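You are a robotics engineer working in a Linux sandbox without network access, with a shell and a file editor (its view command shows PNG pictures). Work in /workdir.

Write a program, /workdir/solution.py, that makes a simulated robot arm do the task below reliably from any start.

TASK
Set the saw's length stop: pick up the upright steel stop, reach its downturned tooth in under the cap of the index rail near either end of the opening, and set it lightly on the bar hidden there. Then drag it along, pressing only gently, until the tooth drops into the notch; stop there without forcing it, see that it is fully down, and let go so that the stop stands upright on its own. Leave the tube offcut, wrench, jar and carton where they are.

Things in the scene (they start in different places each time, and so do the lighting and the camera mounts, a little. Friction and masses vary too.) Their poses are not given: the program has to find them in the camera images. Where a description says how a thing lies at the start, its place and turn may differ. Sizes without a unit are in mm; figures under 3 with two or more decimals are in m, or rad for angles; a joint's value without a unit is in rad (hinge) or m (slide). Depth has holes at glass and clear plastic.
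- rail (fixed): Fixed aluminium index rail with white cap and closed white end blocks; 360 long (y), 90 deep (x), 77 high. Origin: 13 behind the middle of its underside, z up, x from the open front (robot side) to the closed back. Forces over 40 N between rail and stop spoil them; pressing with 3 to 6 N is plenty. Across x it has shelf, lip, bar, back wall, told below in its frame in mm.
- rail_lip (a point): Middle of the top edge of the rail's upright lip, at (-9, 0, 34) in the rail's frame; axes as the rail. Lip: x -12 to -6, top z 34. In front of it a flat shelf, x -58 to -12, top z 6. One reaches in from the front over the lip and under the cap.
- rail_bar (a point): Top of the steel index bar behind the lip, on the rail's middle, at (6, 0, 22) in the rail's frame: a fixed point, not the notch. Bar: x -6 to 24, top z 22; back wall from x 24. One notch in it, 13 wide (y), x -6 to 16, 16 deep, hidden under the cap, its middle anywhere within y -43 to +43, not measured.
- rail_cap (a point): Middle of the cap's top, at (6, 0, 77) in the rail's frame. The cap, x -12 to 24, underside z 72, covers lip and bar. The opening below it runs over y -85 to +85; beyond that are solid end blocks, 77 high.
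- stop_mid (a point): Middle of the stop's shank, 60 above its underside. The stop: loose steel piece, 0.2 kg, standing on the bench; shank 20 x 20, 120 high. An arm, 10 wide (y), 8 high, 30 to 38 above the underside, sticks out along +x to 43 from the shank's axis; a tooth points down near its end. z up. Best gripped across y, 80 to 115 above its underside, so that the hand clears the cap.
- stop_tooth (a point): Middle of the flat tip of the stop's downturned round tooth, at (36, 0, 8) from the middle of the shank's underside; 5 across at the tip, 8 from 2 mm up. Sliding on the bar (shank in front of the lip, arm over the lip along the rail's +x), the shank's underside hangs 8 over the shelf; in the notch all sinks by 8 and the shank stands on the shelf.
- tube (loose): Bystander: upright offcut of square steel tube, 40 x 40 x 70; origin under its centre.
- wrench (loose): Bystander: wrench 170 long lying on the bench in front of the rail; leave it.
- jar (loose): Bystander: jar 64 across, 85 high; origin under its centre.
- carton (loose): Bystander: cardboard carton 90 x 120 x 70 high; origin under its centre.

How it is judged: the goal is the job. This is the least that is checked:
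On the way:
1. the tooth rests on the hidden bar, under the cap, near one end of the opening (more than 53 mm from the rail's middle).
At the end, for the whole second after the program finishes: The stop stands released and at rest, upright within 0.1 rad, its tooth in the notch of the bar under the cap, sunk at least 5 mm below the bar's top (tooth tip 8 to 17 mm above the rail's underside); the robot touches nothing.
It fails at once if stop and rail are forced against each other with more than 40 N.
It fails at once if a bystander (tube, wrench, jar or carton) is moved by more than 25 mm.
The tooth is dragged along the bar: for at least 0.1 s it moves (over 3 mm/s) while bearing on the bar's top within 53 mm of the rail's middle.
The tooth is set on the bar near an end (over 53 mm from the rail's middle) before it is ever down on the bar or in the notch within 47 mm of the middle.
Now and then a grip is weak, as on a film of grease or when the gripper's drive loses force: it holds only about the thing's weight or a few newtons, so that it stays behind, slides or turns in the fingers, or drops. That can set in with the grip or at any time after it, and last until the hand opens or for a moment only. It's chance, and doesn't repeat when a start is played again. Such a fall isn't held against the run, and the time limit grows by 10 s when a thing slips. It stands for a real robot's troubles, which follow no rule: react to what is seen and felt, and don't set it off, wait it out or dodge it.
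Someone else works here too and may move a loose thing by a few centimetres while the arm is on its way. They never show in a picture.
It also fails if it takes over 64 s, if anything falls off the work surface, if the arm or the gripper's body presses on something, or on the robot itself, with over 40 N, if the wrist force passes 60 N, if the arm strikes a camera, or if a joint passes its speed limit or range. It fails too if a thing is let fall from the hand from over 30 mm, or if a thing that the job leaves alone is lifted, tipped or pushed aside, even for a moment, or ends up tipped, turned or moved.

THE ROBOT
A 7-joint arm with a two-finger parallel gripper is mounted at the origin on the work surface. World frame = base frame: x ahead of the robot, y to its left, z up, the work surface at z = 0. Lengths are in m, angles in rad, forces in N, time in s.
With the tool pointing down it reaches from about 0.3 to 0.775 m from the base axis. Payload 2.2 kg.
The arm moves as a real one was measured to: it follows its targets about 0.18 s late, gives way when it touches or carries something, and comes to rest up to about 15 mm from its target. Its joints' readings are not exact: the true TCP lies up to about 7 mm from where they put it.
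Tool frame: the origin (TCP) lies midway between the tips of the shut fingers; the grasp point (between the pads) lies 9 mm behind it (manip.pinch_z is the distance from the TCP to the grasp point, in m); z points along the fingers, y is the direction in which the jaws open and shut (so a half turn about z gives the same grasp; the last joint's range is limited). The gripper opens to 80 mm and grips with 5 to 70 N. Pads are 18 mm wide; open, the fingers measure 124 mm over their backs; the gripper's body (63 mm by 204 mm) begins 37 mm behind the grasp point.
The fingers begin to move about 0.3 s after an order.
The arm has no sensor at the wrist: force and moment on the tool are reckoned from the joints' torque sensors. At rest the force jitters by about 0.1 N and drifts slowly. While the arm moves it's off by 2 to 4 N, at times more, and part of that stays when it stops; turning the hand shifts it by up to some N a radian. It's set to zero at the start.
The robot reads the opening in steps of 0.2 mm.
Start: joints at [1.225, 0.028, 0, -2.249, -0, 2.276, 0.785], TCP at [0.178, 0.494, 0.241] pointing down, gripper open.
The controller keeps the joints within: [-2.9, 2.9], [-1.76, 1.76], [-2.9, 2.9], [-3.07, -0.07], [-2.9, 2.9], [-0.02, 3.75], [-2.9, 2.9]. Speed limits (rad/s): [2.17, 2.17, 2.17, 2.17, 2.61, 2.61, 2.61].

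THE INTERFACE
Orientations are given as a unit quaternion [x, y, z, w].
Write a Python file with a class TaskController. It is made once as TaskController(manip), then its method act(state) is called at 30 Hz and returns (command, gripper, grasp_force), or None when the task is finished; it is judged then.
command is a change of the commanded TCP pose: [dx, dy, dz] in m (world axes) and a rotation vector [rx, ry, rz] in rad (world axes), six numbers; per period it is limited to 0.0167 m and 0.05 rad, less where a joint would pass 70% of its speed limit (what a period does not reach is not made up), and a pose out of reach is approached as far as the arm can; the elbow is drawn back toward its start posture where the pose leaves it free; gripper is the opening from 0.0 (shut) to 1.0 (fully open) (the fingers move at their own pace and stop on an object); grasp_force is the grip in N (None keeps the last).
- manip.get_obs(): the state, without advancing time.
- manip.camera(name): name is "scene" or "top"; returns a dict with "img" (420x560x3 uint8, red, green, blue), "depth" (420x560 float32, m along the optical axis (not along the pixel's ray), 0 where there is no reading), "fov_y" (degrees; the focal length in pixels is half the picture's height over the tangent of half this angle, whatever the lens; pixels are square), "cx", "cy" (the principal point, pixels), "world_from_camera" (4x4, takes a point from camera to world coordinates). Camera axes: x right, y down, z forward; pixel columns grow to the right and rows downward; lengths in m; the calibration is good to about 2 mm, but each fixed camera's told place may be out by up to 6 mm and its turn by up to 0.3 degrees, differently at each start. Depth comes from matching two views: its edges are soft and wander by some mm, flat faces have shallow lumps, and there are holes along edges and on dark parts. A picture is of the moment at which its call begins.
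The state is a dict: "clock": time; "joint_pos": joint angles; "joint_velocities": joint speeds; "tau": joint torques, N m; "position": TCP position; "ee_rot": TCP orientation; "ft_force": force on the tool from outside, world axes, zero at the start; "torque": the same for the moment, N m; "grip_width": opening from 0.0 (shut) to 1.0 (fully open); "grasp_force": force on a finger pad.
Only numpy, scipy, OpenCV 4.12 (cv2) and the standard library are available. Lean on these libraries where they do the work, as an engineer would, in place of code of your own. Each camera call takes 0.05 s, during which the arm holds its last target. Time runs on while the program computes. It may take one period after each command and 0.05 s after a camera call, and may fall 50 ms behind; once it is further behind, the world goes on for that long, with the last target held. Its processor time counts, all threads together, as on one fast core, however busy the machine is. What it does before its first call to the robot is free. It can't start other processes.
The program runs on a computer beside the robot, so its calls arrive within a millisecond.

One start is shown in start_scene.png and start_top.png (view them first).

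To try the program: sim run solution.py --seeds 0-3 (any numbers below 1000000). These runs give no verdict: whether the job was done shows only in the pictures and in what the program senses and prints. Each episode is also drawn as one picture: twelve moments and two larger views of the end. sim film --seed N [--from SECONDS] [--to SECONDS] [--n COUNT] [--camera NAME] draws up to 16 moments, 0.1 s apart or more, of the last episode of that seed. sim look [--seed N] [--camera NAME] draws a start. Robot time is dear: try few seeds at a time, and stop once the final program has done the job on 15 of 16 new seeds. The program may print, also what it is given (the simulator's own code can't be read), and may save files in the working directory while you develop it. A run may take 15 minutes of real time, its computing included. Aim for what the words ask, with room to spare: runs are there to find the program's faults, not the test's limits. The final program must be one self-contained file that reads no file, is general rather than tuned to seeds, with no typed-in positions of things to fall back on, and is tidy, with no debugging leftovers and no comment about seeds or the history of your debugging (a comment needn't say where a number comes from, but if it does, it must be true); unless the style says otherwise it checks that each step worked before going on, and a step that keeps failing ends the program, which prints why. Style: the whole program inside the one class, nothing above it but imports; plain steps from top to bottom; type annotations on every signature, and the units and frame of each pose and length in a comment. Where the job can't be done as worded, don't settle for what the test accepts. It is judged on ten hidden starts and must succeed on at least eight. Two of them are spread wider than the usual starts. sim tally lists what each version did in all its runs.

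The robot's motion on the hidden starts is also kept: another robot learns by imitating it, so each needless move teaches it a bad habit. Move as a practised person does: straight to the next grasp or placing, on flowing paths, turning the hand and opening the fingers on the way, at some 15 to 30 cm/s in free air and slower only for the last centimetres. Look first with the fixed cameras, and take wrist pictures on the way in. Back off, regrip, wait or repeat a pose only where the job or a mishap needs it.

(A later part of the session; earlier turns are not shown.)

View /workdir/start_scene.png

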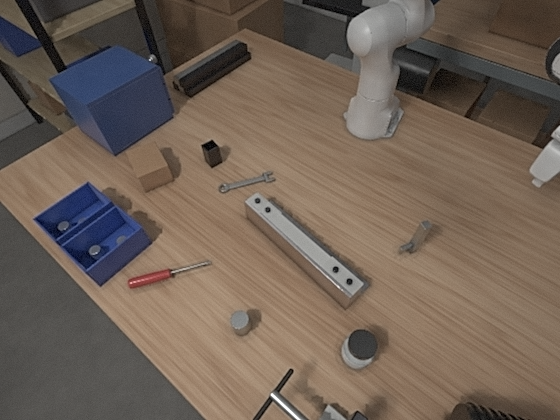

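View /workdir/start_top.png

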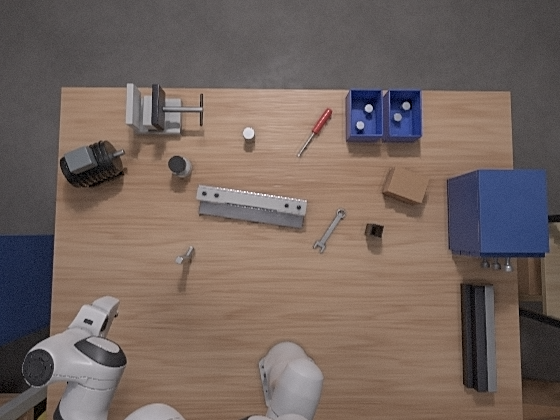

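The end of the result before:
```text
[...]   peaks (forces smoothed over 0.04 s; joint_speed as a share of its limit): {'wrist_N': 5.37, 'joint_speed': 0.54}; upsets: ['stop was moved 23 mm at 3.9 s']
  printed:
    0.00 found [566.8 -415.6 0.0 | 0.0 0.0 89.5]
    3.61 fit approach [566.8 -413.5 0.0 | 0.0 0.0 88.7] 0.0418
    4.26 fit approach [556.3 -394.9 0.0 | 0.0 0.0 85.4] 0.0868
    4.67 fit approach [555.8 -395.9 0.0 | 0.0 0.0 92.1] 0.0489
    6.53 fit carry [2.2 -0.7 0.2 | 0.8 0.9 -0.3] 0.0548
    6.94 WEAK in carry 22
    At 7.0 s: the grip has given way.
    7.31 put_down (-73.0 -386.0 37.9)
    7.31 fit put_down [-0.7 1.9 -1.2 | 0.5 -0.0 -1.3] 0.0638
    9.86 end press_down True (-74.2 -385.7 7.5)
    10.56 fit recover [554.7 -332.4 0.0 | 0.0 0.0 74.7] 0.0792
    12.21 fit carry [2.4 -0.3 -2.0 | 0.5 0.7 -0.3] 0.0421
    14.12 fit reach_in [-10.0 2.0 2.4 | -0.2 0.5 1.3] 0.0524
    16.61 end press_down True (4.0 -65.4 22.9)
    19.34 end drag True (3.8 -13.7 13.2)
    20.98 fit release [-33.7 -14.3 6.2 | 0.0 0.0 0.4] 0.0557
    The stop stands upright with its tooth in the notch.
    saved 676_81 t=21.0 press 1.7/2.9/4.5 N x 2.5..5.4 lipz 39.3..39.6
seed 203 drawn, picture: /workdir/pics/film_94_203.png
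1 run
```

```bash
cd /workdir && cat > dev/f_slide.py <<'EOF'
import sys; sys.path.insert(0,'/workdir/dev')
import faults
class TaskController(faults.Base):
    """Loosens the fingers early in the carry, forces a search, and stops after it."""
    MODE='loose'
    def when(s): return s.state['clock']>6.62
    def track_stop(s,*a):
        r=super().track_stop(*a)
        return None if s.tag=='recover' else r
    def act(s,st):
        if sum(n[1]=='found' for n in s.notes)>1: s.save(); return None
        return super().act(st)
EOF
sim run dev/f_slide.py --seeds 203
```

```text
seed 203: ran (14.96 s, 0.42 s of it while the program computed)
  peaks (forces smoothed over 0.04 s; joint_speed as a share of its limit): {'wrist_N': 4.42, 'joint_speed': 0.47}; upsets: ['stop was moved 23 mm at 3.9 s']
  printed:
    0.00 found [566.8 -415.6 0.0 | 0.0 0.0 89.5]
    3.61 fit approach [566.8 -413.5 0.0 | 0.0 0.0 88.7] 0.0418
    4.26 fit approach [556.3 -394.9 0.0 | 0.0 0.0 85.4] 0.0868
    4.67 fit approach [555.8 -395.9 0.0 | 0.0 0.0 92.1] 0.0489
    6.53 fit carry [2.2 -0.7 0.2 | 0.8 0.9 -0.3] 0.0548
    6.64 INJECT loose (-72.2 -449.2 41.8)
    6.97 WEAK in carry 0.2
    At 7.0 s: the grip has given way.
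    7.34 put_down (-69.5 -376.2 42.1)
    7.34 fit put_down [4.1 -4.6 -5.5 | -2.0 0.0 -3.7] 0.344
    7.34 fit put_down [-4.7 -3.6 -30.6 | -2.1 2.2 -1.7] 0.109
    9.43 end press_down False (-66.5 -377.3 5.1)
    10.09 fit recover [564.5 -323.1 0.0 | 0.0 0.0 73.1] 0.131
    10.09 search (-67.0 -378.8 4.2)
    13.22 found [573.3 -301.9 0.0 | 0.0 0.0 -114.3]
    saved 676_81 t=13.6 
seed 203 drawn, picture: /workdir/pics/film_95_203.png
1 run
```

```bash
cd /workdir && cp data/run_676_81.pkl data/run_slide.pkl && python3 dev/off4.py slide && PYTHONPATH=dev:$PYTHONPATH python3 - <<'EOF'
from replay import *
d,m,c=open_run('data/run_slide.pkl'); m.i=0; V=c.survey(); s=c.find_stop(V); c.map_clutter(V,s)
i=[n[3] for n in d['notes'] if n[1]=='found'][1]; m.i=i-1; V=[c.look(n) for n in c.cameras]
rows=[]
for v in V:
    u,w=np.round(c.project(v,np.array([.565,-.323,.05]))).astype(int); b=np.s_[w-45:w+45,u-45:u+45]
    f=lambda h:cv2.applyColorMap(np.uint8(np.clip(h[b]/.15,0,1)*255),cv2.COLORMAP_JET)*(h[b]>-.5)[...,None].astype(np.uint8)
    robot = cv2.dilate(np.uint8(v["height"] > 0.145), np.ones((9, 9))) > 0
    rows.append(np.hstack([v['image'][b][...,::-1],f(v['height']),f(v['background']),f(.1*((v['height']>v['background']+.01)&~robot))]))
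cv2.imwrite('pics/a.png',cv2.resize(np.vstack(rows),None,fx=4,fy=4,interpolation=0))
EOF
```

View /workdir/pics/a.png

View /workdir/pics/b.png

```text
[569.0 -301.7 0.0 | 0.0 0.0 0.0] -> [573.5 -301.4 0.0 | 0.0 0.0 -113.4] 0.278
[573.5 -301.4 0.0 | 0.0 0.0 -113.4] -> [573.2 -301.9 0.0 | 0.0 0.0 -113.9] 0.273
[659.5 -57.3 12.0 | 90.0 0.0 90.0] -> [694.3 -14.2 10.9 | -92.0 -2.3 169.5] 0.568
```

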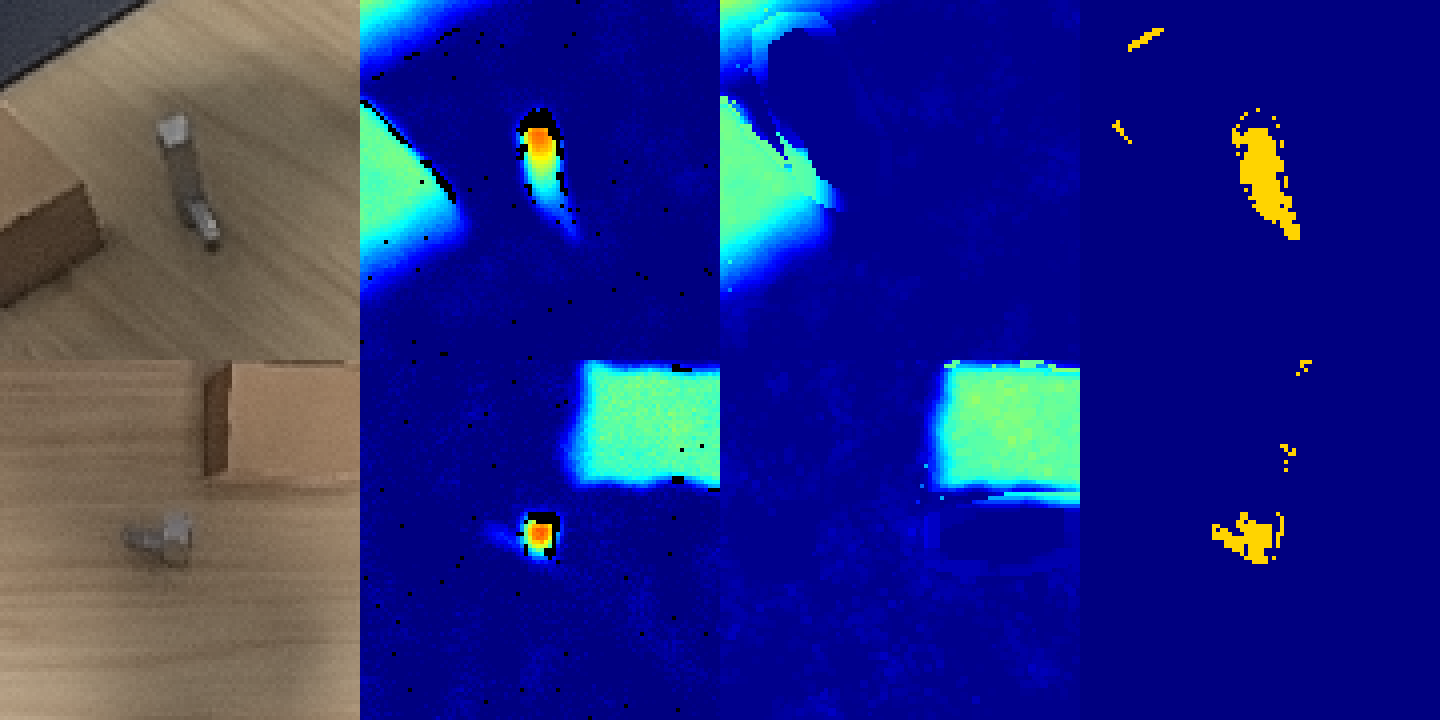

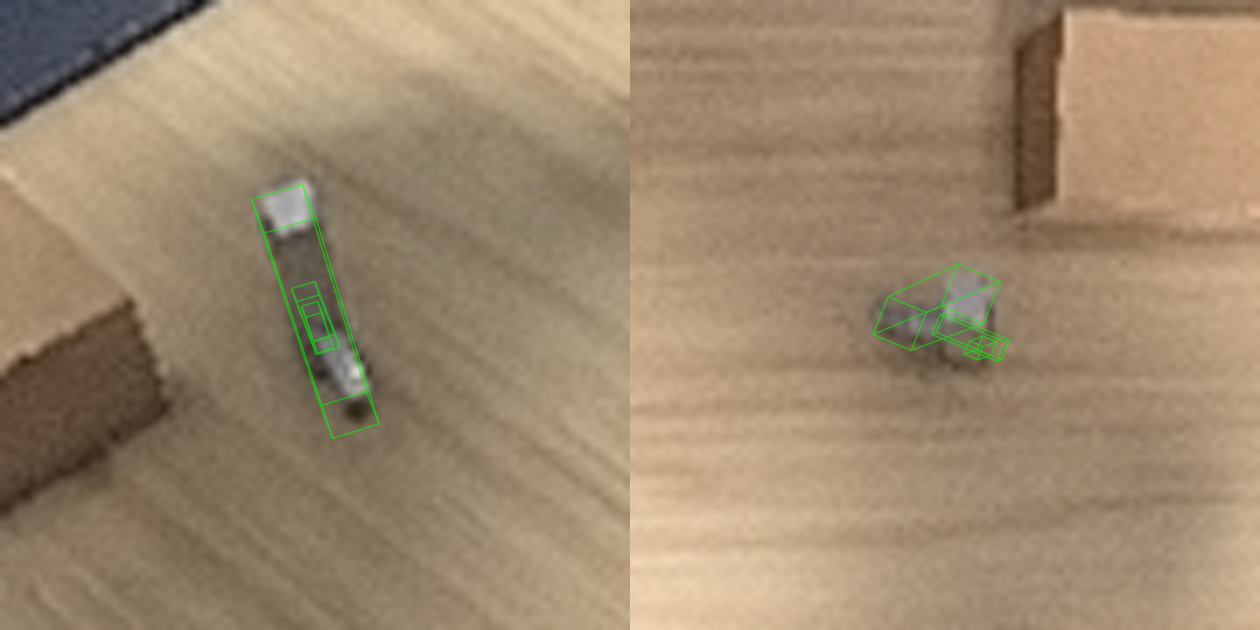

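```bash
cd /workdir && PYTHONPATH=dev:$PYTHONPATH python3 - <<'EOF'
from replay import *
d,m,c=open_run('data/run_slide.pkl'); ims=[]
for tag,n,st,shot in d['pics']:
    if n!='scene' or tag not in('carry','put_down','recover','search'): continue
    v=c.view(c.cameras[n],shot); u,w=np.round(c.project(v,np.array([.56,-.34,.06]))).astype(int); b=np.s_[w-35:w+35,u-30:u+30]
    ims.append(cv2.resize(np.uint8(np.clip(v['image'][b][...,::-1]*1.5,0,255)),None,fx=6,fy=6,interpolation=2)); print(tag,st['clock'],fmt(np.array(st['position'])))
cv2.imwrite('pics/a.png',np.hstack(ims))
for l in d['log']:
    if 6.5<l['clock']<10.2 and int(l['clock']*30)%3==0: print('%.2f'%l['clock'],l['tag'],'F %.1f w %.1f'%(l['grasp_force'],l['grip_width']*80),fmt(np.array(l['position'])),np.array(l['ft_force']))
EOF
```

View /workdir/pics/a.png

```text
carry 6.525 (560.4 -397.2 109.2)
put_down 7.3417 (562.6 -321.9 115.9)
recover 10.0917 (566.2 -325.7 77.7)
search 13.175 (149.4 -389.8 230.8)
6.61 carry F 69.9 w 19.4 (559.8 -395.8 115.0) [-2.08 -0.4  -1.24]
6.71 carry F 69.9 w 19.4 (558.4 -392.2 115.4) [-1.38 -2.49 -3.  ]
6.81 carry F 69.9 w 19.4 (557.4 -384.3 112.1) [-2.47 -2.61 -3.88]
6.91 carry F 69.9 w 19.4 (558.7 -369.7 110.1) [-2.66 -2.56 -4.56]
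7.01 recover F 0.0 w 20.6 (563.1 -347.2 110.7) [-3.65 -0.26 -1.53]
7.11 recover F 0.0 w 20.9 (567.9 -320.4 113.9) [-1.17  1.85 -1.49]
7.21 recover F 0.0 w 20.9 (570.4 -308.0 116.8) [ 1.23  3.18 -0.75]
7.31 recover F 0.0 w 20.9 (565.2 -317.6 116.4) [-0.85  0.38 -2.63]
7.42 press_down F 0.0 w 20.9 (558.0 -328.9 114.7) [-3.75 -1.73 -1.98]
7.53 press_down F 0.0 w 20.9 (558.1 -328.1 113.7) [-3.12 -1.05 -0.21]
7.62 press_down F 0.0 w 20.9 (561.3 -322.5 113.1) [-3.16  1.96 -2.09]
7.72 press_down F 0.1 w 20.9 (562.9 -320.4 112.3) [-2.66  1.51 -1.25]
7.83 press_down F 0.1 w 20.9 (562.9 -321.7 111.0) [-2.82  1.   -1.74]
7.92 press_down F 0.1 w 20.9 (563.0 -323.1 109.1) [-2.27  0.49 -0.28]
8.03 press_down F 0.0 w 20.9 (563.7 -323.4 106.9) [-1.39  0.05 -1.34]
8.12 press_down F 0.0 w 20.9 (564.6 -323.1 104.6) [-0.86 -1.44 -0.51]
8.22 press_down F 0.0 w 20.9 (565.0 -323.2 102.3) [-2.54  0.13 -2.02]
8.32 press_down F 0.0 w 20.9 (565.3 -323.6 100.2) [-2.73 -0.18 -0.  ]
8.43 press_down F 0.0 w 20.9 (565.6 -323.9 98.2) [-2.6  -0.97  0.36]
8.53 press_down F 0.0 w 20.9 (565.9 -324.0 96.3) [-1.65  0.01  0.77]
8.62 press_down F 0.0 w 20.9 (566.1 -324.0 94.4) [-1.43 -1.39 -0.34]
8.72 press_down F 0.0 w 20.9 (566.3 -324.0 92.4) [-1.24 -1.86 -1.22]
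8.82 press_down F 0.0 w 20.9 (566.4 -324.1 90.4) [-2.79 -0.34 -1.82]
8.93 press_down F 0.0 w 20.9 (566.5 -324.1 88.5) [-3.46  0.31 -1.67]
9.03 press_down F 0.0 w 20.9 (566.6 -324.2 86.5) [-2.73 -0.46 -1.83]
9.12 press_down F 0.0 w 20.9 (566.6 -324.2 84.5) [-3.2  -0.06 -1.43]
9.22 press_down F 0.0 w 20.9 (566.7 -324.2 82.6) [-2.45  0.12 -1.71]
9.32 press_down F 0.0 w 20.9 (566.7 -324.2 80.6) [-2.05  0.43 -1.71]
9.43 let_go F 0.0 w 20.9 (566.8 -324.2 78.6) [-1.71  0.32  0.21]
9.53 let_go F 0.2 w 20.9 (566.7 -324.5 77.4) [-1.54  0.56  1.34]
9.62 let_go F 0.0 w 20.9 (565.7 -326.7 77.8) [-2.19 -1.77 -1.71]
9.72 let_go F 0.0 w 20.9 (564.7 -328.4 77.8) [-2.94 -0.14 -3.38]
9.82 let_go F 0.0 w 27.2 (564.9 -327.9 77.8) [-1.93 -2.   -3.17]
9.93 let_go F 0.0 w 36.6 (565.8 -326.4 77.7) [-2.49  0.42 -3.  ]
10.03 let_go F 0.0 w 46.6 (566.2 -325.7 77.7) [-2.28  0.62 -4.29]
```

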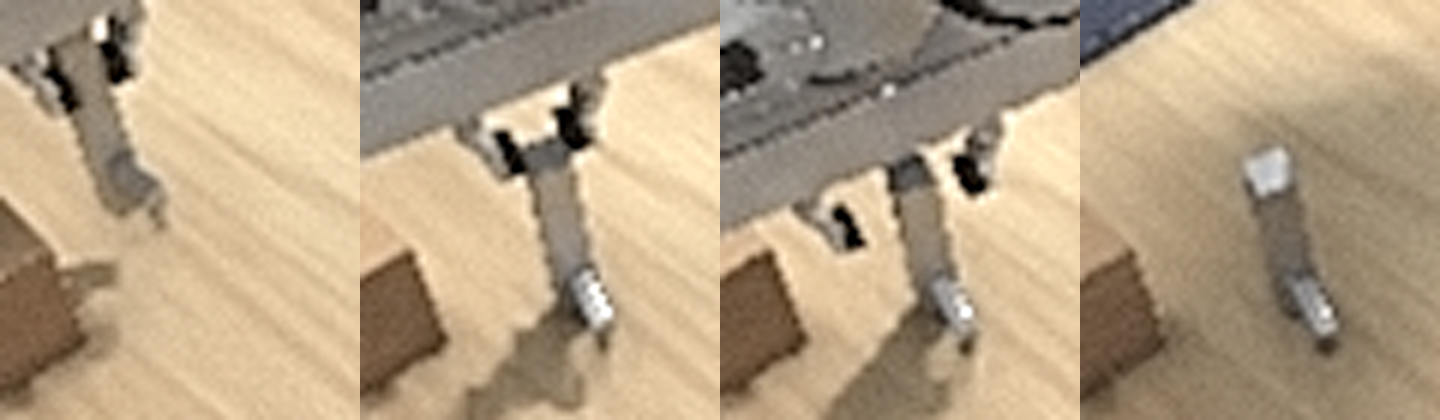

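```bash
cd /workdir && sim tally | tail -8; PYTHONPATH=dev:$PYTHONPATH python3 - <<'EOF'
from replay import *
d,m,c=open_run('data/run_slide.pkl'); toe=np.array([.01,0,0])
prop=lambda s,t: s@c.pose(toe,[0,t,0])@c.pose(-toe)
for tag,n,st,shot in d['pics']:
    if n!='scene' or tag not in('put_down','recover','search'): continue
    v=c.view(c.cameras[n],shot); base=c.pose([.562,-.325,0],[0,0,1.28])
    for ceil in ([st['position'][2]-.005,.125] if tag!='search' else [.135]):
      for t in (0,.274):
        o=product(np.arange(-4,5)*.012,repeat=2); G=[c.shifted(prop(base,t),[x,y,0]) for x,y in o if np.hypot(x,y)<.04]
        s,mf=c.fit_stop([v],G,[.008,.008,0,0,0,.15],ceil); print(tag,'%.3f'%ceil,t,fmt(s),fmt(mf))
EOF
```

```text
version 14, dev/f_blipcarry.py: 1 runs, on seeds 13; peak wrist force 4 N, highest fall 0 mm, largest shift of a thing to be left alone 0 mm
version 15, dev/f_blipdrag.py: 1 runs, on seeds 14; peak wrist force 10 N, highest fall 0 mm, largest shift of a thing to be left alone 0 mm
version 16, dev/f_lift.py: 1 runs, on seeds 15; peak wrist force 6 N, highest fall 4 mm, largest shift of a thing to be left alone 0 mm
version 17, dev/grab2.py: 36 runs, on seeds 100-135; peak wrist force 0 N, highest fall 0 mm, largest shift of a thing to be left alone 0 mm
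version 18, dev/logged.py: 5 runs, on seeds 113,117,120,125,135; peak wrist force 6 N, highest fall 0 mm, largest shift of a thing to be left alone 0 mm
version 19, solution.py as it stands: 4 runs, on seeds 200-203; peak wrist force 10 N, highest fall 9 mm, largest shift of a thing to be left alone 0 mm
version 20, dev/f_read.py: 1 runs, on seeds 203; peak wrist force 5 N, highest fall 0 mm, largest shift of a thing to be left alone 0 mm
version 21, dev/f_slide.py: 1 runs, on seeds 203; peak wrist force 4 N, highest fall 15 mm, largest shift of a thing to be left alone 0 mm
put_down 0.111 0 [562.2 -324.9 0.0 | 0.0 0.0 70.9] 0.189
put_down 0.111 0.274 [556.8 -340.4 2.7 | 0.0 15.7 71.6] 0.158
put_down 0.125 0 [562.5 -323.2 0.0 | 0.0 0.0 69.1] 0.22
put_down 0.125 0.274 [556.1 -341.6 2.7 | 0.0 15.7 71.3] 0.133
recover 0.073 0 [564.8 -323.0 0.0 | 0.0 0.0 73.4] 0.129
recover 0.073 0.274 [561.1 -334.3 2.7 | 0.0 15.7 75.1] 0.0713
recover 0.125 0 [564.4 -320.7 0.0 | 0.0 0.0 71.2] 0.217
recover 0.125 0.274 [561.0 -334.5 2.7 | 0.0 15.7 73.1] 0.102
search 0.135 0 [573.5 -302.0 0.0 | 0.0 0.0 68.3] 0.343
search 0.135 0.274 [561.7 -333.3 2.7 | 0.0 15.7 75.0] 0.0755
```

```bash
cd /workdir && PYTHONPATH=dev:$PYTHONPATH python3 - <<'EOF'
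from ed import Ed
e=Ed()
e.rep('''    LEAN = 0.188  # rad, backward tilt of a stop that has its tooth on the bar and its heel on the shelf
''','''    LEAN = -0.188  # rad, tilt of a stop that has its tooth on the bar and its heel on the shelf
    PROP = 0.274  # rad, tilt of a stop that has tipped forward on the bench and rests on its toe and its tooth
''')
e.rep('seen = self.track_stop(stop, 0.05, 0.135)','seen = self.track_stop([stop], 0.05, 0.135)')
e.between('''        if seen is None:
            raise self.Mishap("the stop is not to be seen in the hand")''','''            sight = self.cameras''','''        if not self.hangs_true(seen):
            raise self.Mishap("the stop does not hang in the fingers as it was gripped")
        tooth = self.apply(seen, self.TOOTH)
        if self.stop_pose()[2, 3] - seen[2, 3] < 0.007:  # the arm knows the height best: follow the line of sight to it
''')
e.rep('''        if self.holding and force_dipped and self.weak_periods == 0:  # firm again; a short slide is felt out later
''','''        firm_again = self.holding and force_dipped and self.weak_periods == 0
        if firm_again and (self.in_rail() or self.hangs_true(self.see_held_stop(0.005))):
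''')
e.rep('''        expected = self.standing(self.stop_pose())
        yield from self.let_go(0.8)
''','''        expected = self.rests(self.stop_pose())
        yield from self.let_go(0.8)
''')
e.between('''        seen = self.see_held_stop(0.005)
        if seen is not None and seen[2, 3] > self.standing''','''    def search(self''','''        seen = self.see_held_stop(0.005)
        stop = self.stop_pose() if seen is None else seen
        upright, grip = self.standing(stop), np.linalg.inv(stop) @ self.hand()
        if stop[2, 3] > upright[2, 3] + 0.01:
            upright[:3, 3] = self.free_spot(stop[:3, 3], 0.035)
            for height in (stop[2, 3], 0.008):  # m
                self.move(self.shifted(upright @ grip, height * self.UP), 0.1)
                yield from self.finish(-0.1)
        elif stop[2, 0] > 0.1:  # it has slid onto the bench and leans back, where it would fall if let go
            self.move(upright @ grip, 0.05)
        yield from self.finish(0.2)
        yield from self.press_down(0.018)

''')
e.rep('seen = self.track_stop(upright, 0.025, 0.135)','seen = self.track_stop(self.rests(upright), 0.025, 0.135)')
e.rep('''    def in_rail(self) -> bool:''','''    def hangs_true(self, seen: Optional[np.ndarray]) -> bool:
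        """Whether the held stop, seen at the pose `seen`, has neither slid down far nor swung in the fingers."""
        held = self.stop_pose()
        return seen is not None and held[2, 3] - seen[2, 3] < 0.015 and held[:3, 2] @ seen[:3, 2] > np.cos(0.14)

    def in_rail(self) -> bool:''')
e.rep('''    # ------------------------------------------------------------------ keeping clear''','''    def tipped(self, stop: np.ndarray, tilt: float) -> np.ndarray:
        """The upright pose `stop` tipped forward over its toe by `tilt` (rad), or back over its heel if negative."""
        edge = np.array([np.copysign(self.STOP[0, 1, 0], tilt), 0, 0])  # m, stop frame
        return stop @ self.pose(edge, [0, tilt, 0]) @ self.pose(-edge)

    def rests(self, stop: np.ndarray) -> list[np.ndarray]:
        """The two poses in which the stop can stand by itself under the pose `stop`."""
        return [self.tipped(self.standing(stop), tilt) for tilt in (0.0, self.PROP)]

    # ------------------------------------------------------------------ keeping clear''')
e.rep('0.7 * (self.trail[-1] - self.trail[0])','1.1 * (self.trail[-1] - self.trail[0])')
e.between('''        """Pose and misfit of a stop whose shank ends near''','''    def fit_in_rail''','''        """Pose and misfit of a stop that stands on the bench or in the rail, its shank ending near the point `top`."""
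        x, y, _ = self.in_rail_frame(top)
        if -0.065 < x < -0.015 and abs(y) < 0.085:
            return self.fit_in_rail(views, self.rail @ self.pose([self.TRACK_X - self.TOOTH[0], y, 0]))
        fits = []
        for stop in self.rests(self.pose(top)):
            stop = self.shifted(stop, (top - self.apply(stop, self.TOP)) * [1, 1, 0])
            for _ in range(2):  # the second round chooses the turn once the place is right
                pivot = self.apply(stop, self.TOP)
                guesses = [self.pose(pivot, n * np.pi / 8 * self.UP) @ self.shifted(stop, -pivot) for n in range(16)]
                stop, misfit = self.fit_stop(views, guesses, [0.01, 0.01, 0, 0, 0, 0.3], 0.14)
            fits.append((stop, misfit))
        return min(fits, key=lambda fit: fit[1])

''')
e.between('''        heel = np.array([self.STOP[0, 0, 0]''','''        return self.fit_stop(views, guesses, [0.005, 0.005, 0.001''','''        guesses = [self.shifted(self.tipped(seated, tilt), y * self.rail[:3, 1])
                   for tilt, y in product((0.0, self.LEAN), (-0.01, 0, 0.01))]
''')
e.rep('''        tipped = self.pose([0, 0, 0], [0, np.pi / 2, 0])
        lying = [self.pose(middle, heading * self.UP) @ tipped for''','''        fallen = self.pose([0, 0, 0], [0, np.pi / 2, 0])
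        lying = [self.pose(middle, heading * self.UP) @ fallen for''')
e.between('''    def track_stop(self''','''    def see_held_stop''','''    def track_stop(self, poses: list[np.ndarray], radius: float, ceiling: float) -> Optional[np.ndarray]:
        """The standing stop's pose within `radius` (m) of one of `poses`, seen below the height `ceiling` (m)."""
        view, grid = self.look("scene"), product(np.arange(-4, 5) * 0.012, repeat=2)
        offsets = [[x, y, 0] for x, y in grid if np.hypot(x, y) < radius + 0.005]  # m
        fits = [self.fit_stop([view], [self.shifted(pose, offset) for offset in offsets],
                              [0.008, 0.008, 0, 0, 0, 0.15], ceiling) for pose in poses]
        seen, misfit = min(fits, key=lambda fit: fit[1])
        return seen if misfit < 0.3 else None

''')
e.rep('''                       for slide, swing in ((0.012, 0), (0.024, 0), (0.01, 0.3), (0.01, -0.3))]
            slipped, other_misfit = self.fit_stop([view], guesses, [doubt, doubt, 0.005, 0.08, 0.08, 0.05], ceiling)
''','''                       for slide, swing in product((0.008, 0.02, 0.032), (0, 0.28, -0.28))]
            slipped, other_misfit = self.fit_stop([view], guesses, [doubt, doubt, 0.005, 0.08, 0.08, 0.05], ceiling, 3)
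''')
e.rep('''    GRIP_HEIGHT = 0.092''','''    TOP = np.array([0.0, 0.0, 0.12])  # middle of the shank's top, m, stop frame
    GRIP_HEIGHT = 0.092''')
e.rep('''self.in_rail_frame(self.apply(stop, self.STOP[0, 1, 2] * self.UP))  # m, top of the shank''','''self.in_rail_frame(self.apply(stop, self.TOP))  # m, rail frame''')
e.save()
EOF
awk 'length>120{print FILENAME":"NR": "length}' solution.py; python3 dev/off4.py slide; PYTHONPATH=dev:$PYTHONPATH python3 - <<'EOF'
from replay import *
for f in sorted(glob.glob('data/s/*')):
    d=pickle.load(open(f,'rb')); m=M(d); c=solution.TaskController(m); c.state=m.get_obs(); V=c.survey(); F=[]; g=c.fit_stop
    c.fit_stop=lambda *a:(F.append(g(*a)),F[-1])[1]; t=time.process_time(); s=c.find_stop(V); print(fmt(s),[round(x[1],2) for x in F[1::2]],'%.2f s'%(time.process_time()-t))
EOF
cat dev/off5.py
```

```text
[569.0 -301.7 0.0 | 0.0 0.0 0.0] -> [573.5 -301.3 0.0 | 0.0 0.0 -114.1] 0.278
[573.5 -301.3 0.0 | 0.0 0.0 -114.1] -> [573.5 -301.5 0.0 | 0.0 0.0 -113.2] 0.273
[536.5 -301.7 2.7 | 0.0 15.7 0.0] -> [560.4 -334.8 2.7 | -0.0 15.7 73.8] 0.0852
[560.4 -334.8 2.7 | -0.0 15.7 73.8] -> [560.4 -334.8 2.7 | 0.0 15.7 73.7] 0.0861
[659.5 -57.3 12.0 | 90.0 0.0 90.0] -> [694.0 -14.4 10.6 | -91.6 -2.3 169.5] 0.568
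[428.9 -234.5 0.0 | 0.0 0.0 87.7] [0.51, 0.57, 0.17, 0.33] 0.17 s
[413.6 276.1 0.0 | 0.0 0.0 143.6] [0.48, 0.56, 0.16, 0.23] 0.18 s
[510.3 -182.1 0.0 | 0.0 0.0 -22.4] [0.47, 0.6, 0.12, 0.25] 0.18 s
[439.7 -138.8 0.0 | 0.0 0.0 -87.5] [0.48, 0.61, 0.11, 0.19] 0.16 s
[470.1 -173.5 0.0 | 0.0 0.0 148.5] [0.54, 0.59, 0.12, 0.21] 0.18 s
[454.7 282.5 0.0 | 0.0 0.0 -164.3] [0.58, 0.63, 0.11, 0.23] 0.18 s
[377.7 330.0 0.0 | 0.0 0.0 -108.0] [0.41, 0.65, 0.09, 0.24] 0.18 s
[356.1 -234.0 0.0 | 0.0 0.0 -115.9] [0.09, 0.15, 0.46, 0.6] 0.17 s
[399.9 256.7 0.0 | 0.0 0.0 102.1] [0.49, 0.63, 0.12, 0.32] 0.17 s
[563.2 279.2 0.0 | 0.0 0.0 111.1] [0.46, 0.57, 0.11, 0.33] 0.18 s
[448.2 197.5 0.0 | 0.0 0.0 45.5] [0.5, 0.62, 0.1, 0.31] 0.18 s
[491.4 -378.1 0.0 | 0.0 0.0 89.9] [0.5, 0.55, 0.15, 0.26] 0.18 s
[456.7 170.5 0.0 | 0.0 0.0 140.3] [0.55, 0.6, 0.12, 0.35] 0.17 s
[555.9 -359.0 0.0 | 0.0 0.0 85.9] [0.52, 0.6, 0.14, 0.3] 0.17 s
[364.5 -390.4 0.0 | 0.0 0.0 83.0] [0.48, 0.55, 0.08, 0.19] 0.18 s
[370.8 418.8 0.0 | 0.0 0.0 -164.1] [0.49, 0.51, 0.09, 0.21] 0.18 s
[432.9 -261.7 0.0 | 0.0 0.0 -103.1] [0.56, 0.59, 0.1, 0.22] 0.17 s
[421.7 -360.1 0.0 | 0.0 0.0 103.8] [0.55, 0.6, 0.17, 0.28] 0.17 s
[310.3 -286.7 0.0 | 0.0 0.0 -8.3] [0.16, 0.23, 0.51, 0.58] 0.18 s
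[543.0 255.5 0.0 | 0.0 0.0 137.2] [0.53, 0.6, 0.07, 0.26] 0.19 s
[400.1 -291.5 0.0 | 0.0 0.0 -132.7] [0.54, 0.59, 0.1, 0.15] 0.17 s
[340.8 309.4 0.0 | 0.0 0.0 -131.7] [0.45, 0.53, 0.06, 0.17] 0.18 s
[490.0 -158.0 0.0 | 0.0 0.0 -17.2] [0.54, 0.62, 0.18, 0.23] 0.18 s
[317.7 -334.8 0.0 | 0.0 0.0 119.5] [0.14, 0.23, 0.48, 0.6] 0.18 s
[427.1 -242.8 0.0 | 0.0 0.0 104.1] [0.52, 0.59, 0.16, 0.22] 0.19 s
[402.4 333.9 0.0 | 0.0 0.0 -127.4] [0.55, 0.61, 0.08, 0.19] 0.18 s
[419.3 343.4 0.0 | 0.0 0.0 150.9] [0.51, 0.62, 0.08, 0.19] 0.17 s
[358.9 334.1 0.0 | 0.0 0.0 -126.7] [0.53, 0.6, 0.11, 0.25] 0.18 s
[377.7 185.1 0.0 | 0.0 0.0 42.6] [0.56, 0.6, 0.08, 0.24] 0.18 s
[387.9 387.8 0.0 | 0.0 0.0 2.7] [0.64, 0.65, 0.08, 0.27] 0.18 s
[413.9 -348.5 0.0 | 0.0 0.0 -113.1] [0.49, 0.54, 0.16, 0.18] 0.18 s
[572.1 222.0 0.0 | 0.0 0.0 -118.1] [0.48, 0.6, 0.08, 0.3] 0.18 s
[448.0 -235.3 0.0 | 0.0 0.0 -77.8] [0.44, 0.57, 0.13, 0.19] 0.18 s
[421.9 -156.0 0.0 | 0.0 0.0 81.2] [0.49, 0.6, 0.11, 0.26] 0.19 s
[411.4 -230.6 0.0 | 0.0 0.0 -118.4] [0.48, 0.6, 0.12, 0.22] 0.17 s
[483.3 -219.3 0.0 | 0.0 0.0 -158.7] [0.47, 0.53, 0.13, 0.25] 0.18 s
from replay import *
import warnings; warnings.simplefilter('ignore')
for f in sorted(glob.glob('data/run_*')):
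    d,m,c=open_run(f); m.i=0; V=c.survey(); s=c.find_stop(V); c.map_clutter(V,s); L=d['log']; T=np.array([l['clock'] for l in L]); out=f[9:-4].ljust(9)
    for i,(tag,n,st,_) in enumerate(d['pics']):
        l=L[max(np.searchsorted(T,st['clock']-.01)-1,0)]; c.held=l['held']; m.i=i; t=time.time()
        if tag=='reach_in': r=c.see_held_stop(.005); out+=' in '+(fmt(np.linalg.inv(c.stop_pose())@r) if r is not None else 'None')+'%.0fms'%((time.time()-t)*1e3)
        if tag=='release':
            k=[x for x in L if x['tag']=='drag' and x['clock']<st['clock']][-1]; c.state=k; ex=c.stop_pose(); r=c.fit_in_rail([c.look('scene')],ex); out+=' rel '+fmt(np.linalg.inv(c.rail)@r[0])+'%.2f %s'%(r[1],c.is_seated(r[0]))
        if tag=='search' and n=='scene':
            try: r=c.find_stop([c.look(x) for x in c.cameras]); out+=' search '+fmt(np.linalg.inv(c.rail)@r)+str(c.is_seated(r))
            except RuntimeError as e: out+=str(e)
    print(out)
```

```bash
cd /workdir && PYTHONPATH=dev:$PYTHONPATH python3 - <<'EOF'
from ed import Ed
e=Ed()
e.rep('''            fits.append((stop, misfit))
        return min(fits, key=lambda fit: fit[1])
''','''            fits.append((stop, misfit))
        return self.likeliest(fits)

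    @staticmethod
    def likeliest(fits: list[tuple[np.ndarray, float]]) -> tuple[np.ndarray, float]:
        """Of several pairs of pose and misfit the first, unless another fits clearly better."""
        best = min(fits, key=lambda fit: fit[1])
        return best if best[1] < 0.8 * fits[0][1] else fits[0]
''')
e.rep("seen, misfit = min(fits, key=lambda fit: fit[1])\n        return seen if misfit < 0.3","seen, misfit = self.likeliest(fits)\n        return seen if misfit < 0.3")
e.rep('''            slipped, other_misfit = self.fit_stop([view], guesses, [doubt, doubt, 0.005, 0.08, 0.08, 0.05], ceiling, 3)
            if other_misfit < 0.7 * misfit:
                seen, misfit = slipped, other_misfit
''','''            slipped = self.fit_stop([view], guesses, [doubt, doubt, 0.005, 0.08, 0.08, 0.05], ceiling, starts=3)
            seen, misfit = self.likeliest([(seen, misfit), slipped])
''')
e.rep("best[1] < 0.8 * fits[0][1]","best[1] < 0.75 * fits[0][1]")
e.save()
EOF
python3 dev/off5.py 2>&1 | cut -c1-260
cat > dev/f_slide2.py <<'EOF'
import sys; sys.path.insert(0,'/workdir/dev')
import faults
class TaskController(faults.Base):
    """Loosens the fingers early in the carry."""
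    MODE='loose'
    def when(s): return s.since('carry',0.9)
EOF
sim run dev/f_slide2.py --seeds 203,201
```

```text
520_-51   in [3.0 9.2 0.6 | 0.6 0.3 -0.7]13ms rel [-35.7 -1.4 6.5 | 0.0 0.0 2.2]0.03 True
528_42    in [3.2 9.0 5.7 | 1.1 0.1 -1.4]15ms rel [-30.7 13.0 6.9 | 0.0 0.0 0.4]0.08 True
530_75    in [-9.4 7.1 2.0 | 1.2 -0.3 -2.7]14ms rel [-25.2 53.8 7.1 | 0.0 0.0 -22.5]0.09 True rel [-25.1 53.9 6.6 | 0.0 0.0 -19.9]0.09 True rel [-25.1 53.9 6.7 | 0.0 0.0 -24.6]0.09 True search [-25.9 52.6 6.1 | 0.0 0.0 -10.1]True
537_108   in [-1.8 0.5 1.0 | 0.5 0.1 0.5]13ms rel [-30.3 -12.2 5.9 | 0.0 0.0 1.7]0.08 True
544_57    in [-11.1 -4.6 0.6 | -0.8 -0.3 -0.3]15ms rel [-34.1 2.3 5.9 | 0.0 0.0 -1.2]0.04 True
550_84    in [-13.8 0.6 4.3 | -0.2 1.0 -1.1]17ms rel [-32.3 -30.1 6.8 | 0.0 0.0 -0.8]0.07 True
552_85    in [-13.1 0.4 0.3 | -0.3 -0.7 2.3]17ms rel [-24.8 31.9 5.8 | 0.0 0.0 -17.4]0.03 True
572_-116  in [-7.4 1.5 0.6 | -0.3 0.6 1.6]14ms rel [-26.0 -41.6 5.7 | 0.0 0.0 17.0]0.15 True
581_-8    in [-10.1 -3.5 0.0 | -0.2 -0.7 -0.2]14ms rel [-33.3 6.4 5.8 | 0.0 0.0 -6.5]0.11 True
587_-15   in [-4.5 2.2 1.2 | 1.0 0.6 -1.0]12ms rel [-27.7 83.9 5.4 | -0.0 -10.8 36.7]3.01 False rel [-27.5 82.5 5.1 | -0.0 -10.8 38.9]2.94 False rel [-23.3 82.1 4.4 | 0.0 0.0 33.0]4.36 False search [-41.2 60.3 16.6 | 173.7 -85.3 -178.2]False in [-3.5 2.3 1.6 |
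589_-23   in [-5.3 4.1 -2.1 | 0.3 -0.4 1.1]15ms rel [-37.2 -34.8 6.4 | 0.0 0.0 -2.6]0.06 True
611_6     in [-14.1 0.7 3.0 | 0.2 1.1 2.4]14ms rel [-35.9 4.0 6.6 | 0.0 0.0 -0.9]0.07 True
619_-138  in [-3.9 6.8 1.9 | 1.0 0.6 -0.9]14ms rel [-30.4 -10.4 6.9 | 0.0 0.0 -12.9]0.07 True
625_102   in [-3.7 -1.3 -1.2 | -0.5 -0.3 -1.2]13ms in [-5.1 -0.3 -1.4 | 0.0 -0.3 2.8]14ms rel [-32.9 25.4 5.3 | 0.0 0.0 8.7]0.10 True
638_119   search [-201.5 -407.3 8.0 | 87.8 -3.6 -167.3]False in [-14.1 0.8 2.6 | 0.4 0.9 0.4]15ms rel [-34.2 -14.9 6.0 | 0.0 0.0 1.4]0.02 True
653_54    in [-2.9 2.0 0.2 | -0.4 -0.3 0.2]12ms rel [-30.5 -35.8 5.9 | 0.0 0.0 -1.4]0.08 True
655_32    in [-4.6 15.8 4.5 | 2.3 1.3 -0.8]15ms rel [-33.9 25.9 6.7 | 0.0 0.0 -22.7]0.03 True
664_-61   in [-3.1 5.8 5.0 | 2.2 0.4 -2.6]15ms rel [-24.5 16.1 5.4 | 0.0 0.0 17.3]0.08 True
667_31    in [-10.6 1.0 2.1 | -0.1 0.8 -0.1]13ms rel [-34.9 9.6 6.1 | 0.0 0.0 -2.9]0.06 True
676_110   in [0.8 8.1 -1.8 | -0.9 0.0 1.3]17ms rel [-27.3 -3.7 5.6 | 0.0 0.0 -20.5]0.11 True rel [-25.4 -2.4 5.8 | 0.0 0.0 -16.4]0.10 True
676_81    search [-77.0 -424.9 2.7 | 0.0 15.7 79.0]False
slide     search [-77.0 -424.9 2.7 | 0.0 15.7 79.0]False
seed 203: ran (37.48 s, 0.65 s of it while the program computed)
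  peaks (forces smoothed over 0.04 s; joint_speed as a share of its limit): {'wrist_N': 3.89, 'joint_speed': 0.5}; upsets: ['stop was moved 23 mm at 4.0 s']
  printed:
    0.00 found [566.8 -415.6 0.0 | 0.0 0.0 89.5]
    3.71 fit approach [566.8 -413.4 0.0 | 0.0 0.0 88.6] 0.0405
    4.36 fit approach [556.2 -395.1 0.0 | 0.0 0.0 85.4] 0.0641
    4.78 fit approach [556.4 -394.9 0.0 | 0.0 0.0 85.8] 0.0805
    6.62 fit carry [0.2 -0.4 0.8 | 0.9 0.0 -0.3] 0.065
    7.01 INJECT loose (-72.9 -423.4 36.5)
    7.34 WEAK in carry 0.11
    At 7.4 s: the grip has given way.
    7.71 put_down (-64.1 -285.4 44.4)
    7.71 fit put_down [-10.5 -5.0 1.2 | -2.0 0.1 0.9] 0.316
    7.71 fit put_down [-26.7 -8.8 -30.5 | -6.5 14.3 -4.4] 0.0652
    8.62 end press_down True (-66.1 -284.0 40.9)
    9.29 fit recover [571.3 -218.3 0.0 | 0.0 0.0 47.1] 0.848
    9.29 fit recover [561.1 -245.7 2.7 | 0.0 15.7 78.8] 0.385
    9.29 search (-67.0 -284.2 40.4)
    12.12 found [535.6 -254.8 9.3 | -89.4 0.9 20.6]
    12.12 stand_up (-399.5 -472.1 157.0)
    22.12 end press_down True (-85.5 -371.8 27.1)
    23.95 fit stand_up [537.9 -249.0 0.0 | 0.0 0.0 -52.9] 0.0561
    23.95 fit stand_up [530.9 -224.1 2.7 | 0.0 15.7 -75.1] 0.311
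    25.20 fit approach [537.9 -248.8 0.0 | 0.0 0.0 -52.4] 0.0898
    25.82 fit approach [537.8 -249.0 0.0 | 0.0 0.0 -52.8] 0.0548
    27.70 fit carry [-0.1 0.1 1.0 | -0.2 -0.0 0.0] 0.0361
    29.25 fit reach_in [0.6 1.1 1.6 | -0.0 0.0 -0.3] 0.0388
    31.80 end press_down True (4.4 -66.1 22.1)
    34.50 end drag True (4.2 -14.9 14.4)
    36.13 fit release [-30.4 -13.2 5.7 | 0.0 0.0 -4.6] 0.0721
    The stop stands upright with its tooth in the notch.
    saved 676_81 t=36.1 press 1.3/3.1/6.4 N x 2.5..5.3 lipz 39.2..39.8
seed 201: ran (22.42 s, 0.19 s of it while the program computed)
  peaks (forces smoothed over 0.04 s; joint_speed as a share of its limit): {'wrist_N': 4.18, 'joint_speed': 0.56}
  printed:
    0.00 found [385.9 -285.1 0.0 | 0.0 0.0 105.3]
    3.19 fit approach [386.6 -283.9 0.0 | 0.0 0.0 109.1] 0.0699
    3.84 fit approach [387.7 -283.4 0.0 | 0.0 0.0 110.0] 0.0699
    5.69 fit carry [0.6 -0.5 0.8 | 1.0 0.4 -0.4] 0.0565
    6.08 INJECT loose (-248.2 -259.5 40.6)
    6.41 WEAK in carry 0.364
    At 6.4 s: the grip has given way.
    6.78 put_down (-185.5 -177.0 41.9)
    6.78 fit put_down [-6.7 2.8 -6.0 | 0.1 0.9 -4.2] 0.352
    6.78 fit put_down [-8.3 7.3 -38.9 | 0.0 -2.4 -1.4] 0.199
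    8.62 end press_down False (-188.5 -177.2 23.1)
    9.29 fit recover [430.9 -194.4 0.0 | 0.0 0.0 76.8] 0.133
    9.29 fit recover [427.4 -207.4 2.7 | 0.0 15.7 81.2] 0.0379
    11.34 fit carry [1.3 2.3 1.8 | -0.1 0.8 -0.2] 0.0673
    12.93 fit reach_in [-10.7 1.4 -1.9 | -0.4 0.1 0.1] 0.0751
    15.31 end press_down True (4.3 -65.1 24.7)
    19.44 end drag True (-1.6 20.3 13.3)
    21.07 fit release [-36.8 17.7 7.2 | 0.0 0.0 -0.5] 0.0515
    The stop stands upright with its tooth in the notch.
    saved 630_31 t=21.1 press 2.4/5.2/6.1 N x -2.3..6.7 lipz 38.1..38.8
seed 201 drawn, picture: /workdir/pics/film_97_201.png
seed 203 drawn, picture: /workdir/pics/film_97_203.png
2 run
```

View /workdir/pics/film_97_203.png

```bash
cd /workdir && awk 'length>120{print FILENAME":"NR": "length}' solution.py; sim tally | tail -4; sed -n '/def recover/,/def search/p' solution.py
```

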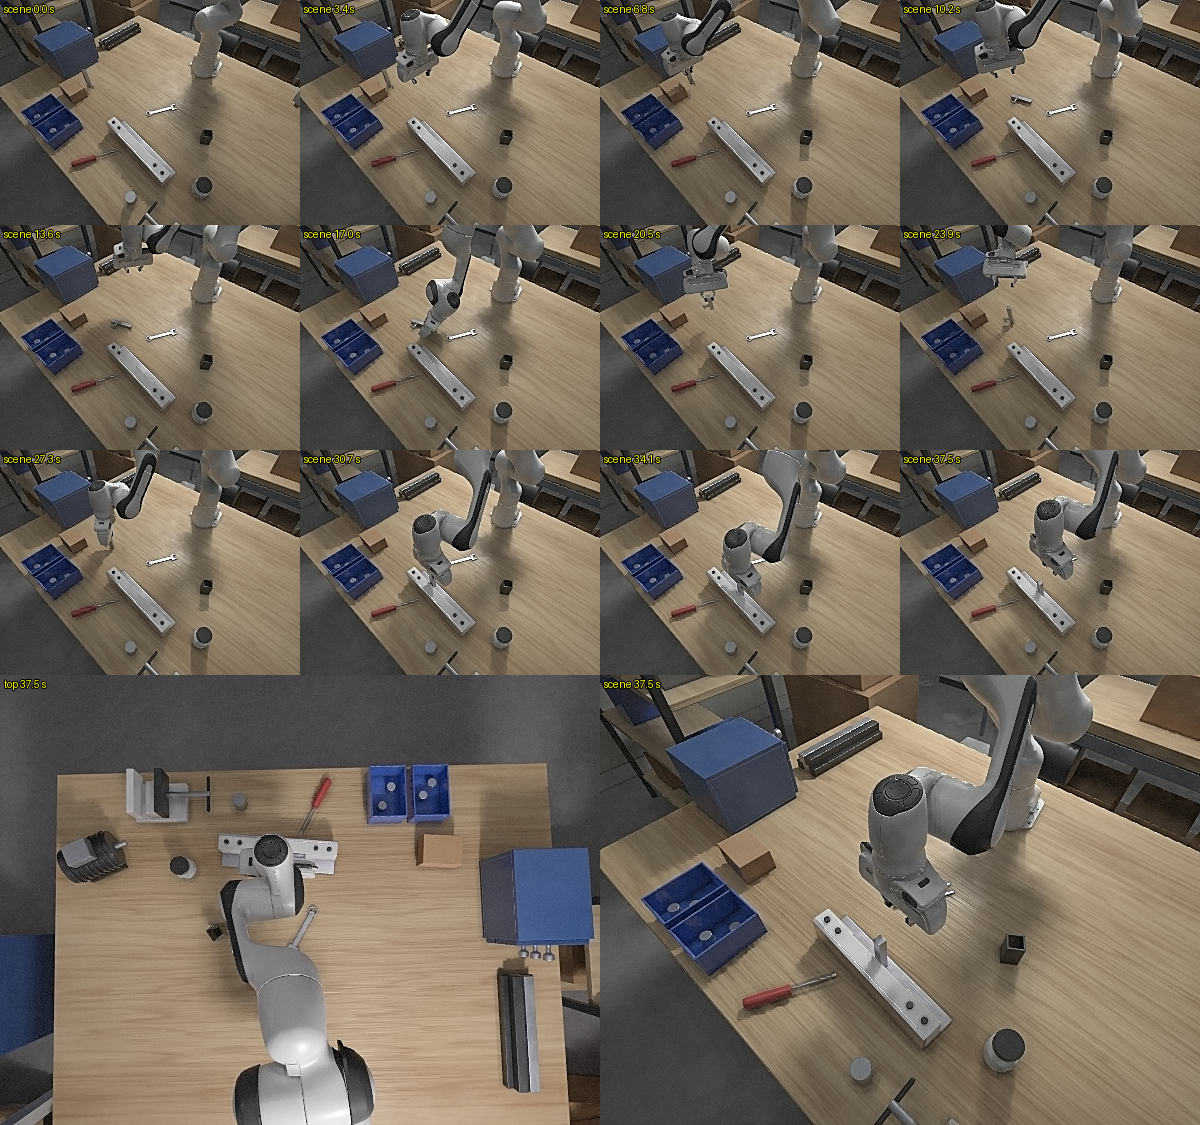

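```text
version 20, dev/f_read.py: 1 runs, on seeds 203; peak wrist force 5 N, highest fall 0 mm, largest shift of a thing to be left alone 0 mm
version 21, dev/f_slide.py: 1 runs, on seeds 203; peak wrist force 4 N, highest fall 15 mm, largest shift of a thing to be left alone 0 mm
version 22, dev/f_slide2.py: 2 runs, on seeds 201,203; peak wrist force 4 N, highest fall 17 mm, largest shift of a thing to be left alone 0 mm
The program as it stands hasn't run.
    def recover(self) -> Steps:
        """Ends ready to drag on, or with open fingers and the stop on its feet; returns the stop's pose."""
        force_dipped = self.watch_grip and self.weak_periods > 0
        self.watch_grip = False
        self.holding &= self.width() > 0.015
        if self.holding and self.in_rail() and self.soft[2] and not self.loose:
            yield from self.brace()
            return self.stop_pose()
        self.relax()
        yield from self.wait(0.3)  # for the arm to come to rest
        firm_again = self.holding and force_dipped and self.weak_periods == 0
        if firm_again and (self.in_rail() or self.hangs_true(self.see_held_stop(0.005))):
            self.watch_grip = True
            return self.stop_pose()
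        if self.holding and self.in_rail() and not self.loose:
            yield from self.brace()
            return self.stop_pose()
        if self.holding:
            yield from self.put_down()
        expected = self.rests(self.stop_pose())
        yield from self.let_go(0.8)
        fingertips = self.state["position"][2]  # m, height
        stop = self.track_stop(expected, 0.025, fingertips - 0.005) if fingertips < 0.13 else None
        if stop is None:
            stop = yield from self.search()
        if stop[2, 2] < 0.7:
            stop = yield from self.stand_up(stop)
        return stop

    def brace(self) -> Steps:
        """Readies a stop that slips on the bar, where it would topple if let go, for being dragged on.

        It swings in the fingers until its toe meets the lip, which puts the tooth at the notch's far edge.
        Turning it about the tooth shortens that reach, and tipping the hand takes back part of the swing.
        """
        self.loose = True
        _, y, z = self.tooth()  # m, rail frame
        self.skew = 0.3 * self.side if self.state["joint_pos"][6] > -2.3 else -0.3  # away from the wrist's limit
        turned = self.stop_at([self.TRACK_X + 0.003, y, z - 0.006])
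        pivot = self.GRIP_HEIGHT * self.UP  # m, stop frame
        self.halt()
        self.move(self.hand_for(turned @ self.pose(pivot, [0, 0.09, 0]) @ self.pose(-pivot)), 0.02)
        yield from self.finish(0.2)

    def put_down(self) -> Steps:
        """Stands the held stop on the nearest free part of the bench."""
        if self.in_rail():
            place = self.tooth()[1]  # m, y in the rail frame
            for x in (self.TRACK_X, self.FRONT_X):
                self.move(self.hand_for(self.stop_at([x, place, self.ENTRY_Z])), 0.04)
                yield from self.finish(0.1)
        seen = self.see_held_stop(0.005)
        stop = self.stop_pose() if seen is None else seen
        upright, grip = self.standing(stop), np.linalg.inv(stop) @ self.hand()
        if stop[2, 3] > upright[2, 3] + 0.01:
            upright[:3, 3] = self.free_spot(stop[:3, 3], 0.035)
            for height in (stop[2, 3], 0.008):  # m
                self.move(self.shifted(upright @ grip, height * self.UP), 0.1)
                yield from self.finish(-0.1)
        elif stop[2, 0] > 0.1:  # it has slid onto the bench and leans back, where it would fall if let go
            self.move(upright @ grip, 0.05)
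        yield from self.finish(0.2)
        yield from self.press_down(0.018)

    def search(self) -> Steps:
```

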